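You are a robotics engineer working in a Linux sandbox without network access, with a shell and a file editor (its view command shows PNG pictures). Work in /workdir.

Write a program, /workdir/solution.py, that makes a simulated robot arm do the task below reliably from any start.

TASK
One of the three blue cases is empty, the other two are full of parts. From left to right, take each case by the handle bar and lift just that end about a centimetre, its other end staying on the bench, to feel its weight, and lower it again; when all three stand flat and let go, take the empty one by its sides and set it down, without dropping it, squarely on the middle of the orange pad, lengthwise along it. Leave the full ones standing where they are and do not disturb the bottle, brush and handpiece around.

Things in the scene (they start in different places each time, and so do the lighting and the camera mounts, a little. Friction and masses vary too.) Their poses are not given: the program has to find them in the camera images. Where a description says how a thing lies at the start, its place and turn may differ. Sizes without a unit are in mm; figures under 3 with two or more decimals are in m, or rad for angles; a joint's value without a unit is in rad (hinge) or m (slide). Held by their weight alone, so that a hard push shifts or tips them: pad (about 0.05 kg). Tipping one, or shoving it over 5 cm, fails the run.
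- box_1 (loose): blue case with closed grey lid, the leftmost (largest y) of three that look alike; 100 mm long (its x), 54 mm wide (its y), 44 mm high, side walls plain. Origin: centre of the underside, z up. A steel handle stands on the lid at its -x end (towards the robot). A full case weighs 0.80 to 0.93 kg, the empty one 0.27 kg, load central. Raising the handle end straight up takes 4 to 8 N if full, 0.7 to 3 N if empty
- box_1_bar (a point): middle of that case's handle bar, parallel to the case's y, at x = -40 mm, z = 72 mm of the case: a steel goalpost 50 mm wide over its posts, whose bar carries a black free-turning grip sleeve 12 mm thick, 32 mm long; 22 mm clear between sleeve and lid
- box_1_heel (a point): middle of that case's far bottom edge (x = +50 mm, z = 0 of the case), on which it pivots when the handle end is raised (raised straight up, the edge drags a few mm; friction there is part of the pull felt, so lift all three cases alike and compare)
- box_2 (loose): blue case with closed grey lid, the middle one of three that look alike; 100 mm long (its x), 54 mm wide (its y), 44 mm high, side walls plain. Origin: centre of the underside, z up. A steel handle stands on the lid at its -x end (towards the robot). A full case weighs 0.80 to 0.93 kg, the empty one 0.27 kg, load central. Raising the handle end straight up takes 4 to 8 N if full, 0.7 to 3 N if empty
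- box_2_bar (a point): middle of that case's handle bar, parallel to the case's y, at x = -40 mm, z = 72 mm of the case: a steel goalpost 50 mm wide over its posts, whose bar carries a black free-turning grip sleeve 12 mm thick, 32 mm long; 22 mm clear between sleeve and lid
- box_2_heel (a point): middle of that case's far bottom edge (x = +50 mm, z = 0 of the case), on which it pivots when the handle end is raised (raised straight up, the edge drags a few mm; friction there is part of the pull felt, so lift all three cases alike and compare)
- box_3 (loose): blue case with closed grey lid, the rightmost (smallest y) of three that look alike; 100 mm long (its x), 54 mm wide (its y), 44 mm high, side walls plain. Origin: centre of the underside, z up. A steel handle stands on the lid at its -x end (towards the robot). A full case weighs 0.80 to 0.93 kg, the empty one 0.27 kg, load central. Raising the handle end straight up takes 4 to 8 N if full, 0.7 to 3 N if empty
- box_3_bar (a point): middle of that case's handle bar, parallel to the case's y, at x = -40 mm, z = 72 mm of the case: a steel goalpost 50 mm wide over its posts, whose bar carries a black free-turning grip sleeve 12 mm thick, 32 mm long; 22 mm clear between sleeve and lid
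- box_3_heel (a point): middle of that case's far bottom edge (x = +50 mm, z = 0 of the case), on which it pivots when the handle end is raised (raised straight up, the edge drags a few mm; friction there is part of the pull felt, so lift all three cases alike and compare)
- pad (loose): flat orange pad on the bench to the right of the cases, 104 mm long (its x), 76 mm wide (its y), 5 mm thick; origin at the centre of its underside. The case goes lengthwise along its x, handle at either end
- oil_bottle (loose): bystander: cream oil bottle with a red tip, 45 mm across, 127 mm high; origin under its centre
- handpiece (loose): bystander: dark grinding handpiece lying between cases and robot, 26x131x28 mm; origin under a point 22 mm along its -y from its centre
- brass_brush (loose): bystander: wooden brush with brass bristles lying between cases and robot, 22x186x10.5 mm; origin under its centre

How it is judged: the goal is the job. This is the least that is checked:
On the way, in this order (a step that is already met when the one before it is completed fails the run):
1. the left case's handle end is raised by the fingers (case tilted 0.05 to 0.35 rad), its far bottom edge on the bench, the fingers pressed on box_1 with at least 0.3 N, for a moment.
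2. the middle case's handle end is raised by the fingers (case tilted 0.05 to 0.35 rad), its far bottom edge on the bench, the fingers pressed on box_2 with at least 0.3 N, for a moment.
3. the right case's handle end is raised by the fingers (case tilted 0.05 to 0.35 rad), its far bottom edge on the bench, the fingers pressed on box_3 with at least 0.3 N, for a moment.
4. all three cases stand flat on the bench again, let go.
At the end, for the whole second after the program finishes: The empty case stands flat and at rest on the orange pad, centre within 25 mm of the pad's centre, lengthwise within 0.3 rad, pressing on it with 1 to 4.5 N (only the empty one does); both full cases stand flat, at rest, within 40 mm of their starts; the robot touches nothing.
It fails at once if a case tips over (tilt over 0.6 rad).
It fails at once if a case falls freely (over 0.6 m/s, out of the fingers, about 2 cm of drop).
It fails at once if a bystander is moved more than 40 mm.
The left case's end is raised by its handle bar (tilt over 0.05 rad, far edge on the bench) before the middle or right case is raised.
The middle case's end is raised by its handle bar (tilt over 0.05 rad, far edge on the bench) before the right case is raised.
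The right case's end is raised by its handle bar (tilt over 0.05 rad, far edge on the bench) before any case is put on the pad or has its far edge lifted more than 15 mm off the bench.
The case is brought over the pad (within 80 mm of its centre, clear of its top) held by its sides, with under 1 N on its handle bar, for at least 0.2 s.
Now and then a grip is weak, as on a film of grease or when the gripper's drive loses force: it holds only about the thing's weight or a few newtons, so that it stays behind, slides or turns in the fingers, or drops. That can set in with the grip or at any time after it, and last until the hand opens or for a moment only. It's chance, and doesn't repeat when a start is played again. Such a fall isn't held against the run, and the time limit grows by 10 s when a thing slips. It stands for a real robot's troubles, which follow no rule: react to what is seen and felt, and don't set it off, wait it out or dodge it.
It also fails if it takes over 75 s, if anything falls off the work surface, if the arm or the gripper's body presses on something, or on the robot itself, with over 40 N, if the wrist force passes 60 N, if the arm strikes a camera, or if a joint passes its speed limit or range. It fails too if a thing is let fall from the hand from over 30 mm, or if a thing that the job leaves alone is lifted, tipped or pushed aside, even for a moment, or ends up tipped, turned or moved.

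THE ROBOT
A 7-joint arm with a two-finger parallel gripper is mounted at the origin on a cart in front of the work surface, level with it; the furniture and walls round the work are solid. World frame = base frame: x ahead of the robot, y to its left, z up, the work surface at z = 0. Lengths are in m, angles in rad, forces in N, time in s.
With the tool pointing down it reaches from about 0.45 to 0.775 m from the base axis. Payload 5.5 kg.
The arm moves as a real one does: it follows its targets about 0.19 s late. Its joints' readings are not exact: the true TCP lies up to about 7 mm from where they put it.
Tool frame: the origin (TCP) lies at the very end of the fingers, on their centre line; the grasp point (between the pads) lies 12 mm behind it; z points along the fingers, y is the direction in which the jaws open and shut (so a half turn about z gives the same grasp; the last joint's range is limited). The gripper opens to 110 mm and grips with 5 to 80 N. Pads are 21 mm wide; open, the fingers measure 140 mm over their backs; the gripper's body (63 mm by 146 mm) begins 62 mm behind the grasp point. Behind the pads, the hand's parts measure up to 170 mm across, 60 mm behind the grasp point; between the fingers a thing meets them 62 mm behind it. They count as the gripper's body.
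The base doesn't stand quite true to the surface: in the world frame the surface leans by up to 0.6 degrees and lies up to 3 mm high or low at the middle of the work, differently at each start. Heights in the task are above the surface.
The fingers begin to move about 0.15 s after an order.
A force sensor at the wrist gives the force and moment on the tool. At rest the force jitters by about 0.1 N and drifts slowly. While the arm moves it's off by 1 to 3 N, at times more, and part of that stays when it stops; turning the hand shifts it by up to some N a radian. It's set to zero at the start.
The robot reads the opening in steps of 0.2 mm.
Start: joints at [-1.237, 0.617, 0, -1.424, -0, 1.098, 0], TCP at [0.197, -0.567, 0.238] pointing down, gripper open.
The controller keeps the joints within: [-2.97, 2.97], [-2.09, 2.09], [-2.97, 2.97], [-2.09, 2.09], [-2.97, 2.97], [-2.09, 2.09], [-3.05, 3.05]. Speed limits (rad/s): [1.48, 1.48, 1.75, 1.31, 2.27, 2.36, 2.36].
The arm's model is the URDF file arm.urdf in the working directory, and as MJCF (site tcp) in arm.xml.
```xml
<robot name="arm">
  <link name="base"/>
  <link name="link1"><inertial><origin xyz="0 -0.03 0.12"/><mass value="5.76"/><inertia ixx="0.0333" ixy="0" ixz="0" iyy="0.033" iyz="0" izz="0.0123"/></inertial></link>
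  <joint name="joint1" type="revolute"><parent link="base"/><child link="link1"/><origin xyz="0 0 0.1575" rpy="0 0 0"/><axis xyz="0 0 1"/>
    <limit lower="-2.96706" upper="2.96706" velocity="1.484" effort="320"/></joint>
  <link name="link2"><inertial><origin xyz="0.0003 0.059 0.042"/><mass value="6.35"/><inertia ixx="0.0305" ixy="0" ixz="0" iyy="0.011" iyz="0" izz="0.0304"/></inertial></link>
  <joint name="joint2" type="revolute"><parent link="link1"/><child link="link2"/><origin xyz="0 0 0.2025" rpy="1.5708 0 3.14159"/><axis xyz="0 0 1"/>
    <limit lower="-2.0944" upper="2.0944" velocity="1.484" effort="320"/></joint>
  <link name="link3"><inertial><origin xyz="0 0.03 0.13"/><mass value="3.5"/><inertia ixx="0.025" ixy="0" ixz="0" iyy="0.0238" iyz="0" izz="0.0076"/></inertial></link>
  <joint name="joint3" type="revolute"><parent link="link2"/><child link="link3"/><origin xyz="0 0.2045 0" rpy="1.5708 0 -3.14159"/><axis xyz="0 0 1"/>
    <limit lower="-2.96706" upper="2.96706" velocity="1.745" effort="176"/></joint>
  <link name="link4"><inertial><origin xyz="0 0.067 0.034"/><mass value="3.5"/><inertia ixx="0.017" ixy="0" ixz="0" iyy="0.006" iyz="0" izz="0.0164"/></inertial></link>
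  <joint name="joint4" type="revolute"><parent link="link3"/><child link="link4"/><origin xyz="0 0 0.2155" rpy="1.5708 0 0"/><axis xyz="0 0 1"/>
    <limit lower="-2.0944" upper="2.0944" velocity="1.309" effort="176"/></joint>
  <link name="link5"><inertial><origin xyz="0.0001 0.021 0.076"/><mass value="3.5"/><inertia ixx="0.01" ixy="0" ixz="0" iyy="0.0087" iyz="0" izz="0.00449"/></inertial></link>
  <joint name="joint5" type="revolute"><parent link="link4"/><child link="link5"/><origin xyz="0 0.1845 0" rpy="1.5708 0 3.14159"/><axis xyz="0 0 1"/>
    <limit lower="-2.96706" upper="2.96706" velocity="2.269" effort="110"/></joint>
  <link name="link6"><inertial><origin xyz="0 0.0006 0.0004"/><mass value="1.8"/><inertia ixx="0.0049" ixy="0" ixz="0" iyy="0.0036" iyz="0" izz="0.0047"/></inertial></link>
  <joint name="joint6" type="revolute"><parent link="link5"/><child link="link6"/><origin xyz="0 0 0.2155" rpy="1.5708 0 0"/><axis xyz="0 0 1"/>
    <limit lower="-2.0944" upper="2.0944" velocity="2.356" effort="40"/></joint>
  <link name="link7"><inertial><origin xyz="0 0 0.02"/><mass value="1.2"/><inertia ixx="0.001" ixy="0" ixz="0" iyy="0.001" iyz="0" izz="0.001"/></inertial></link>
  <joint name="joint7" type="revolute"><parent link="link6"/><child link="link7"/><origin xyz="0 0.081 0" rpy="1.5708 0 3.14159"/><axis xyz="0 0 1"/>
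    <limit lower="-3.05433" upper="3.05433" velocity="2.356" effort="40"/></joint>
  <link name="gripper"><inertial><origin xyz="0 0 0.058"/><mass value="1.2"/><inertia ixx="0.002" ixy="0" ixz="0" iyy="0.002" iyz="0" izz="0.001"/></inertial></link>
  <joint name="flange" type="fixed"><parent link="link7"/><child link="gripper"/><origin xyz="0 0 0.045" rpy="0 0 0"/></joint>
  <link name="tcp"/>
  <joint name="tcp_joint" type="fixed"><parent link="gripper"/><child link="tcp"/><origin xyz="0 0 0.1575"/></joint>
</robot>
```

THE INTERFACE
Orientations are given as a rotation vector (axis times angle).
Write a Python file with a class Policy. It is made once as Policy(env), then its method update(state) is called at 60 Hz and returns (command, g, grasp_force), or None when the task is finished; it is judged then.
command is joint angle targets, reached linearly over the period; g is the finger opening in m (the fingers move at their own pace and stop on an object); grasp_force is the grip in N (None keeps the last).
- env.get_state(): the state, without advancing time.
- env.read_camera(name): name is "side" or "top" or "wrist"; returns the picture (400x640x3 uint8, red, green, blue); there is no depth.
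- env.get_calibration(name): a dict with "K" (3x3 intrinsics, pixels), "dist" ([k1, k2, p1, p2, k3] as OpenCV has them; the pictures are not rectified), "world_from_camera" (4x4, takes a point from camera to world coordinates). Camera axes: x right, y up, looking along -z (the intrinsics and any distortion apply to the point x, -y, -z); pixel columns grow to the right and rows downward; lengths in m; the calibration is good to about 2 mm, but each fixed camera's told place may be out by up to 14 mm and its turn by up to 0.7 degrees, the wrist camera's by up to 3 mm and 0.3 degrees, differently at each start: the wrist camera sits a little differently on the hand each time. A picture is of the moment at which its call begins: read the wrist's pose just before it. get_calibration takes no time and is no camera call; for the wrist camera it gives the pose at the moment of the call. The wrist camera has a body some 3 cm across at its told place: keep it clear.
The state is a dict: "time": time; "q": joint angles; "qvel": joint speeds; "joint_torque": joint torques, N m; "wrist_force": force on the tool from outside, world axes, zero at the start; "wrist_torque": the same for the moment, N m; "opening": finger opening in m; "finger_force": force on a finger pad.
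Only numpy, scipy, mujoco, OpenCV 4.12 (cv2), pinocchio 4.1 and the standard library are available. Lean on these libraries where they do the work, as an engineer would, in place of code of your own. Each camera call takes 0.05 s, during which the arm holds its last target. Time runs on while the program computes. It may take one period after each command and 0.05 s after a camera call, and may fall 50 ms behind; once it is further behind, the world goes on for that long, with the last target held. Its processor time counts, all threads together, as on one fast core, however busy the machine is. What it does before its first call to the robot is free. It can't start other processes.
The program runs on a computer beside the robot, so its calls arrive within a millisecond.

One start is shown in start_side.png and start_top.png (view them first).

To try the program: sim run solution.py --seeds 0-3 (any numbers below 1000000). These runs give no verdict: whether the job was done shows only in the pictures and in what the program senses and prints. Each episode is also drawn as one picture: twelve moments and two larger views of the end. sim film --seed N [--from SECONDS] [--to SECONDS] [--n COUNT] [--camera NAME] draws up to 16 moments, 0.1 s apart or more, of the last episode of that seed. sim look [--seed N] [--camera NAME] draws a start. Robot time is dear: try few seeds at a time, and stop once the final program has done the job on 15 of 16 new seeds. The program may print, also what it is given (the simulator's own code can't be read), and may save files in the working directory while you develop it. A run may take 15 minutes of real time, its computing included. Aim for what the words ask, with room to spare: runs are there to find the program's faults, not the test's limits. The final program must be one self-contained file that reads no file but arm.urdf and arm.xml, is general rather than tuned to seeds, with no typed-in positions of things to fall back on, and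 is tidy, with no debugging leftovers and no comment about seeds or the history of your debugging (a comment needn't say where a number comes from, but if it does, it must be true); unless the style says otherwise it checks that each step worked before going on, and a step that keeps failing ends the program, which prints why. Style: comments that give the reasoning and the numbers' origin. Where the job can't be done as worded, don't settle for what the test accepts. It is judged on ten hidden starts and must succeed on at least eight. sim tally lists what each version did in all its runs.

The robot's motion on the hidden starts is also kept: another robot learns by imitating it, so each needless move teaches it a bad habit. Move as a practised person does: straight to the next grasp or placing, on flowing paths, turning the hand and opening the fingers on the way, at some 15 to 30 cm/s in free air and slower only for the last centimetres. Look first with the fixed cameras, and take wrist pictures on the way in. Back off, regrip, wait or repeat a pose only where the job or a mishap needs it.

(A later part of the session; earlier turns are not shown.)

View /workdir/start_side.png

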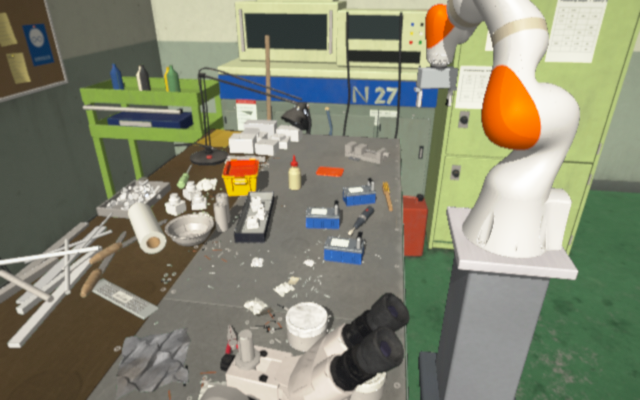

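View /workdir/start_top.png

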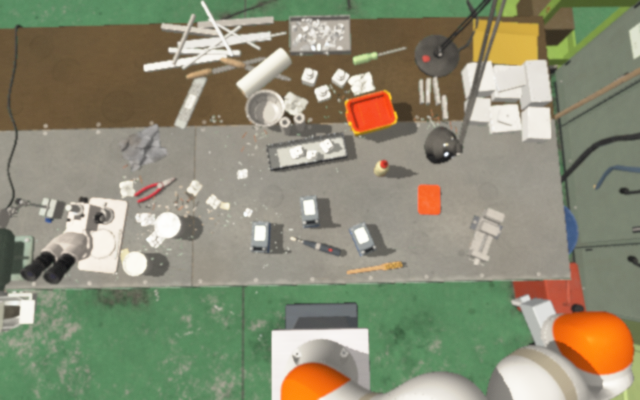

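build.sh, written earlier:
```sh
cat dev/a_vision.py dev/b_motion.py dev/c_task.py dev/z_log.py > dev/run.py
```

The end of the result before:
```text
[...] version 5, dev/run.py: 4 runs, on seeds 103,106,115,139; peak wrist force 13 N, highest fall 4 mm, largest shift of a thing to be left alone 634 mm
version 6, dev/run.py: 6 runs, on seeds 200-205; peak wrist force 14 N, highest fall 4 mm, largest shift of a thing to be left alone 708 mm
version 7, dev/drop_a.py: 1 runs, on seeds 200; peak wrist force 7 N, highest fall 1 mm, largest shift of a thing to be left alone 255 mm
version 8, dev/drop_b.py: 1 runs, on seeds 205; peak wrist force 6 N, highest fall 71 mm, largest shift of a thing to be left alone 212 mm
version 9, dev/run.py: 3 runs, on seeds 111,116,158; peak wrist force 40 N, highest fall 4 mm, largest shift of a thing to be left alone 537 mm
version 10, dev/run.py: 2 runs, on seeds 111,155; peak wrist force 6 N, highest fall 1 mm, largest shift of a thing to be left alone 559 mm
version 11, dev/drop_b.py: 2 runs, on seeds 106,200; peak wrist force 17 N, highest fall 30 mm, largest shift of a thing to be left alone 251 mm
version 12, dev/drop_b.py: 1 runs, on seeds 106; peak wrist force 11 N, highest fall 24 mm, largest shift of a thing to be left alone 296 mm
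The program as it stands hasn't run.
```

```bash
cd /workdir && cat dev/z_log.py dev/build.sh; ls dev dev/logs; cat dev/logs/1[0-2]_*.txt | head -80; cat dev/a_vision.py dev/b_motion.py dev/c_task.py | cmp - solution.py; awk 'length>110 {print FNR": "length}' solution.py
```

```text


import pickle, os, time as _t
np.set_printoptions(precision=4, suppress=True, linewidth=200)
_Base = Policy
_fit = fit_edges
_P = []
def fit_edges(shot, edges_from, guess, sigma, **k):
    pose, share = _fit(shot, edges_from, guess, sigma, **k)
    _P[0].note(edges_from.__name__[:4], pose, f'{share:.2f}', 'd', ((pose - guess) * [1e3, 1e3, 1e3, 1, 1, 1]).round(2))
    return pose, share
class Policy(_Base):
    def __init__(self, env):
        self.log, self.pics, self.notes = [], [], []
        _P[:] = [self]
        rc = env.read_camera
        class E:
            get_state = staticmethod(env.get_state); get_calibration = staticmethod(env.get_calibration)
            @staticmethod
            def read_camera(n):
                st, c = env.get_state(), env.get_calibration(n); im = rc(n); self.pics.append((n, st, c, im)); return im
        super().__init__(E)
    def note(self, *a):
        print(f"{self.state['time']:.2f}", *[round(float(x), 4) if isinstance(x, float) else x for x in a])
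    def say(self, t):
        super().say(t); self.note(t)
    def seen_tilt(self, case):
        r = super().seen_tilt(case); self.note('TILT', r); return r
    def plan(self, i, shift):
        r = yield from super().plan(i, shift); self.note('ROUTE', tuple(r), tuple(shift), 'lamp', self.lamp, 'bottle', self.bottle); return r
    def set_down(self, place, held):
        yield from super().set_down(place, held); self.note('TOUCH mm', 1e3 * (self.hand()[2, 3] - place[2]))
    def note(self, *a):
        self.notes.append(' '.join(map(str, [f"{self.state['time']:.2f}", *[round(float(x), 4) if isinstance(x, float) else x for x in a]])))
        if a[0] in ('ROUTE', 'TOUCH mm'): print(self.notes[-1])
    def update(self, st):
        t = _t.process_time()
        try:
            r = super().update(st)
        except Exception:
            import traceback; print(traceback.format_exc()); r = None
        self.log.append((st, r, _t.process_time() - t))
        if r is None:
            n = len([x for x in os.listdir('/workdir/dev/logs') if x.endswith('pkl')])
            f = f'/workdir/dev/logs/{n}_{os.getpid()}.pkl'
            pickle.dump((self.log, self.pics), open(f, 'wb')); print('log', f); open(f[:-3] + 'txt', 'w').write('\n'.join(self.notes) + '\n')
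        return r
cat dev/a_vision.py dev/b_motion.py dev/c_task.py dev/z_log.py > dev/run.py
dev:
a_vision.py
b_motion.py
bar.txt
build.sh
c_task.py
drop.txt
drop_a.py
drop_b.py
geo.py
logs
looks
looks.pkl
m.png
m2.png
old_vision.py
p.png
p2.pkl
plain.py
plot.py
probe.py
probe2.py
reg.py
run.py
show.py
start0.pkl
t1.py
t10.py
t11.py
t12.py
t13.py
t14.py
t15.py
t16.py
t2.py
t3.py
t4.py
t5.py
t6.py
t7.py
t8.py
t9.py
z_log.py

dev/logs:
0_2818.pkl
10_3197.pkl
10_3197.txt
11_3200.pkl
11_3200.txt
12_3431.pkl
12_3431.txt
13_3450.pkl
13_3450.txt
14_3612.pkl
14_3612.txt
15_3610.pkl
15_3610.txt
16_3831.pkl
16_3831.txt
17_3832.pkl
17_3832.txt
18_3932.pkl
18_3932.txt
19_3934.pkl
19_3934.txt
1_2902.pkl
1_2902.txt
20_4021.pkl
20_4021.txt
2_3001.pkl
2_3001.txt
3_2997.pkl
3_2997.txt
4_2995.pkl
4_2995.txt
5_2996.pkl
5_2996.txt
6_3165.pkl
6_3165.txt
7_3168.pkl
7_3168.txt
8_3169.pkl
8_3169.txt
9_3166.pkl
9_3166.txt
1.25 <lam [-0.      0.001   0.0023 -0.      0.     -0.    ] 1.00 d [-0.01  1.03  2.28 -0.    0.   -0.  ]
1.25 pad_ [ 0.4661 -0.3776  0.0033  0.4004 -0.0005  0.0003] 0.44 d [-1.24 -0.52  3.26  0.01 -0.    0.  ]
1.25 pad_ [ 0.4617 -0.3681  0.0041  0.3987  0.0008  0.    ] 1.00 d [-0.54 -0.57  4.07  0.    0.    0.  ]
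4.02 case [ 0.6194  0.3016  0.0086 -0.3496 -0.0024  0.0086] 0.48 d [ 7.    2.6   4.57  0.05 -0.    0.01]
4.02 case [ 0.605   0.3071  0.0078 -0.3444 -0.0029  0.0102] 1.00 d [-0.92  1.07  3.73  0.06 -0.    0.01]
5.87 case [ 0.6059  0.3066  0.0134 -0.3417  0.1093  0.0119] 1.00 d [ 0.58 -0.31 -0.2   0.   -0.01  0.01]
5.87 TILT 0.1106
6.72 case [ 0.6054  0.3069  0.0077 -0.3427 -0.0059  0.0133] 1.00 d [ 0.42 -0.2  -0.13  0.   -0.    0.  ]
7.68 case [ 0.4808  0.1839  0.0062  0.1891 -0.0005 -0.0002] 0.50 d [-1.18  2.84 -1.64 -0.01 -0.   -0.  ]
7.68 case [ 0.4827  0.1741  0.0062  0.1882 -0.0012  0.0005] 1.00 d [-1.79  1.09 -1.65 -0.01 -0.    0.  ]
9.40 case [0.4835 0.1744 0.0123 0.1894 0.1126 0.0098] 1.00 d [ 0.45  0.21  0.36  0.   -0.    0.01]
9.40 TILT 0.1161
10.25 case [ 0.4832  0.1744  0.0064  0.1878 -0.005   0.0081] 0.99 d [ 0.47  0.25  0.21 -0.   -0.    0.01]
11.52 case [ 0.6064 -0.0681  0.0064  0.0621 -0.0032 -0.0003] 1.00 d [ 0.74  3.76  0.23 -0.04 -0.   -0.  ]
13.22 case [ 0.6073 -0.0678  0.0119  0.0631  0.1105  0.0065] 1.00 d [ 0.53  0.32 -0.36  0.   -0.01  0.01]
13.22 TILT 0.1105
14.07 case [ 0.6069 -0.0678  0.0061  0.0609 -0.0054  0.0052] 1.00 d [ 0.47  0.26 -0.27 -0.   -0.    0.01]
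14.07 Pulls [1.9 4.8 5.2] N: case 1 is the empty one.
15.73 case [ 0.6058  0.3073  0.0077 -0.3434 -0.0051  0.0133] 1.00 d [ 0.36  0.41  0.06 -0.    0.    0.  ]
16.00 ROUTE Route(half_turn=False, height=0.105, bow=0, wait=0.35) 0 0.072 lamp [ 0.7117 -0.3792  0.2064] bottle [ 0.671  -0.1865  0.0064]
17.10 case [-0.0002 -0.0001 -0.0175  0.0056 -0.0037  0.0036] 1.00 d [-0.31 -0.07 -0.66  0.01  0.    0.  ]
19.45 case [-0.0002  0.0001 -0.0174  0.0057 -0.0038  0.0056] 1.00 d [ 0.02  0.13  0.12  0.   -0.    0.  ]
19.45 pad_ [ 0.46   -0.3675  0.0036  0.3963 -0.0001  0.0001] 1.00 d [-1.66  0.6  -0.51 -0.   -0.    0.  ]
19.88 case [-0.0003  0.0002 -0.0174  0.0057 -0.0029  0.0084] 1.00 d [-0.05  0.14 -0.   -0.    0.    0.  ]
20.77 TOUCH mm 0.5583
20.98 case [ 0.4601 -0.3671  0.0091  0.3943 -0.0022 -0.0013] 1.00 d [ 0.02  0.38  0.5  -0.   -0.   -0.  ]
20.98 The case stands on the pad, 0.6 mm and 0.00 rad from true.
1.35 <lam [-0.0026  0.0019  0.      0.      0.      0.    ] 1.00 d [-2.57  1.9   0.    0.    0.    0.  ]
1.35 pad_ [ 0.4469 -0.3525  0.0028  0.5944 -0.0007 -0.0002] 1.00 d [ 1.67 -1.05  2.8  -0.   -0.   -0.  ]
4.13 case [ 0.5428  0.3526  0.0043 -0.0122 -0.003   0.0062] 0.99 d [-4.91  3.63  1.45  0.09 -0.    0.01]
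6.02 case [ 0.5437  0.352   0.0103 -0.0105  0.1071  0.011 ] 1.00 d [ 0.55 -0.58  0.25  0.   -0.01  0.01]
6.02 TILT 0.1118
6.87 case [ 0.5432  0.3519  0.0046 -0.0092 -0.0062  0.0089] 1.00 d [ 0.43 -0.63  0.33  0.   -0.    0.  ]
7.82 case [ 0.5429  0.1609  0.0046 -0.0807  0.0004  0.001 ] 1.00 d [ 0.1  -2.66  0.37  0.02  0.    0.  ]
9.52 case [ 0.5439  0.1617  0.0098 -0.082   0.1071  0.0072] 1.00 d [ 0.68  0.82 -0.62 -0.   -0.01  0.01]
9.52 TILT 0.1066
10.37 case [ 0.5432  0.1617  0.004  -0.0815 -0.0037  0.0054] 1.00 d [ 0.33  0.83 -0.6  -0.   -0.    0.  ]
11.15 case [ 0.5673  0.0377  0.0045  0.283  -0.0009  0.0004] 1.00 d [ 3.42 -0.25 -0.14 -0.02 -0.    0.  ]
12.85 case [0.5678 0.0385 0.0099 0.2808 0.109  0.0028] 1.00 d [ 0.21  0.72 -0.38 -0.   -0.01  0.  ]
12.85 TILT 0.1093
13.70 case [ 0.5674  0.0383  0.0041  0.28   -0.0035  0.0011] 1.00 d [ 0.08  0.62 -0.37 -0.   -0.    0.  ]
13.70 Pulls [5.2 1.7 4.9] N: case 2 is the empty one.
14.53 case [ 0.5439  0.1628  0.0039 -0.0725 -0.0048  0.0082] 1.00 d [ 0.67  1.01 -0.09  0.01 -0.    0.  ]
14.80 ROUTE Route(half_turn=False, height=0.105, bow=0, wait=0.35) 0 0.072 lamp [ 0.7167 -0.3827  0.1945] bottle [ 0.6883 -0.1753  0.0045]
15.88 case [ 0.     -0.0001 -0.0174 -0.0039 -0.0116  0.0008] 1.00 d [-0.06 -0.13 -0.52 -0.   -0.01  0.  ]
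17.65 case [-0.      0.     -0.0173 -0.0058 -0.0097  0.0018] 1.00 d [-0.03  0.16  0.14 -0.    0.    0.  ]
17.65 pad_ [ 0.4469 -0.3525  0.0028  0.5944  0.      0.    ] 0.00 d [0. 0. 0. 0. 0. 0.]
18.07 case [ 0.      0.     -0.0174 -0.0048 -0.0107  0.002 ] 1.00 d [ 0.03 -0.02 -0.12  0.   -0.    0.  ]
19.10 TOUCH mm -0.104
19.32 case [ 0.4469 -0.3519  0.0078  0.5923 -0.0042  0.0004] 1.00 d [-0.09  0.59 -0.03 -0.   -0.    0.  ]
19.32 The case stands on the pad, 0.6 mm and 0.00 rad from true.
1.87 <lam [-0.0012  0.0011  0.0029 -0.      0.     -0.    ] 0.96 d [-1.2   1.06  2.89 -0.    0.   -0.  ]
1.87 pad_ [ 0.6237 -0.2573  0.      0.2802  0.      0.    ] 0.00 d [0. 0. 0. 0. 0. 0.]
1.87 pad_ [ 0.6357 -0.2408  0.0073  0.2894 -0.0029 -0.001 ] 1.00 d [-2.34 -0.95  7.28  0.   -0.   -0.  ]
4.10 case [ 0.4488  0.3478  0.0041  0.0451 -0.0029 -0.0053] 1.00 d [-4.27 -0.73 -3.13  0.05 -0.   -0.01]
5.98 case [ 0.4503  0.3467  0.0098  0.0463  0.105  -0.0075] 1.00 d [ 1.21 -1.13 -0.14  0.   -0.01 -0.01]
5.98 TILT 0.1079
6.83 case [ 0.4494  0.3466  0.0049  0.0484 -0.0056 -0.0059] 1.00 d [ 0.66 -1.29  0.71  0.   -0.   -0.  ]
8.32 case [ 0.6207  0.0506  0.0096 -0.1948 -0.0004  0.001 ] 0.90 d [ 0.94 -3.2   5.44  0.01 -0.    0.  ]
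10.00 case [ 0.6225  0.0525  0.0123 -0.1919  0.1077 -0.0073] 1.00 d [ 1.42  1.89 -3.09  0.   -0.01 -0.01]
10.00 TILT 0.1081
10.85 case [ 0.6215  0.0526  0.0073 -0.1915 -0.0023 -0.0042] 1.00 d [ 0.78  1.97 -2.25  0.   -0.   -0.01]
11.65 case [ 0.5016 -0.0272  0.0047  0.0943 -0.0023 -0.0015] 0.89 d [-2.08  0.11 -4.85 -0.01 -0.   -0.  ]
13.38 case [ 0.503  -0.0259  0.0106  0.0963  0.1067 -0.0124] 1.00 d [ 1.06  1.27  0.04  0.   -0.01 -0.01]
13.38 TILT 0.109
14.23 case [ 0.502  -0.0261  0.0056  0.0993 -0.0046 -0.0076] 1.00 d [ 0.41  1.12  0.85  0.   -0.   -0.01]
14.23 Pulls [5.2 5.  2.2] N: case 3 is the empty one.
15.42 case [ 0.5025 -0.0252  0.004   0.1092 -0.0057 -0.0079] 1.00 d [ 0.48  0.9  -1.6   0.01 -0.   -0.  ]
15.48 ROUTE Route(half_turn=False, height=0.045, bow=0, wait=0.35) 0 0.072 lamp [ 0.7133 -0.3917  0.1947] bottle [ 0.7336 -0.2077  0.0047]
16.78 case [ 0.0022  0.0005 -0.0175 -0.0165  0.0207  0.0006] 0.67 d [ 2.07  0.49 -0.61 -0.02  0.03  0.  ]
16.78 case [ 0.0003  0.0003 -0.0331 -0.016  -0.0276  0.002 ] 1.00 d [ 0.16  0.31 -8.17 -0.02 -0.02  0.  ]
16.78 The grip is weak: putting the case back.
17.07 The case slipped out of the fingers: looking for it.
17.52 case [ 0.5073 -0.0325  0.0073  0.1092  0.      0.    ] 0.00 d [0. 0. 0. 0. 0. 0.]
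17.52 case [ 0.5268 -0.0223  0.005   3.233   0.0323 -0.0053] 0.83 d [ 1.25  2.39 -2.29  0.08  0.03 -0.01]
17.52 case [ 0.5027 -0.0244  0.0044  6.3737 -0.0259  0.0078] 1.00 d [ 1.16  0.5  -2.9   0.08 -0.03  0.01]
17.52 The case is not yet square on the pad: taking it again.
17.58 ROUTE Route(half_turn=False, height=0.045, bow=0, wait=0.35) 0 0.072 lamp [ 0.7133 -0.3917  0.1947] bottle [ 0.7336 -0.2077  0.0047]
18.78 case [ 0.0001 -0.     -0.0175  0.0035 -0.0269  0.0012] 1.00 d [-0.35 -0.01 -0.58  0.   -0.    0.  ]
19.45 case [ 0.0002 -0.     -0.0175  0.0046 -0.0282  0.0015] 1.00 d [ 0.07 -0.01 -0.06  0.   -0.    0.  ]
208: 111
349: 114
371: 111
373: 114
830: 113
845: 111
940: 111
1042: 115
```

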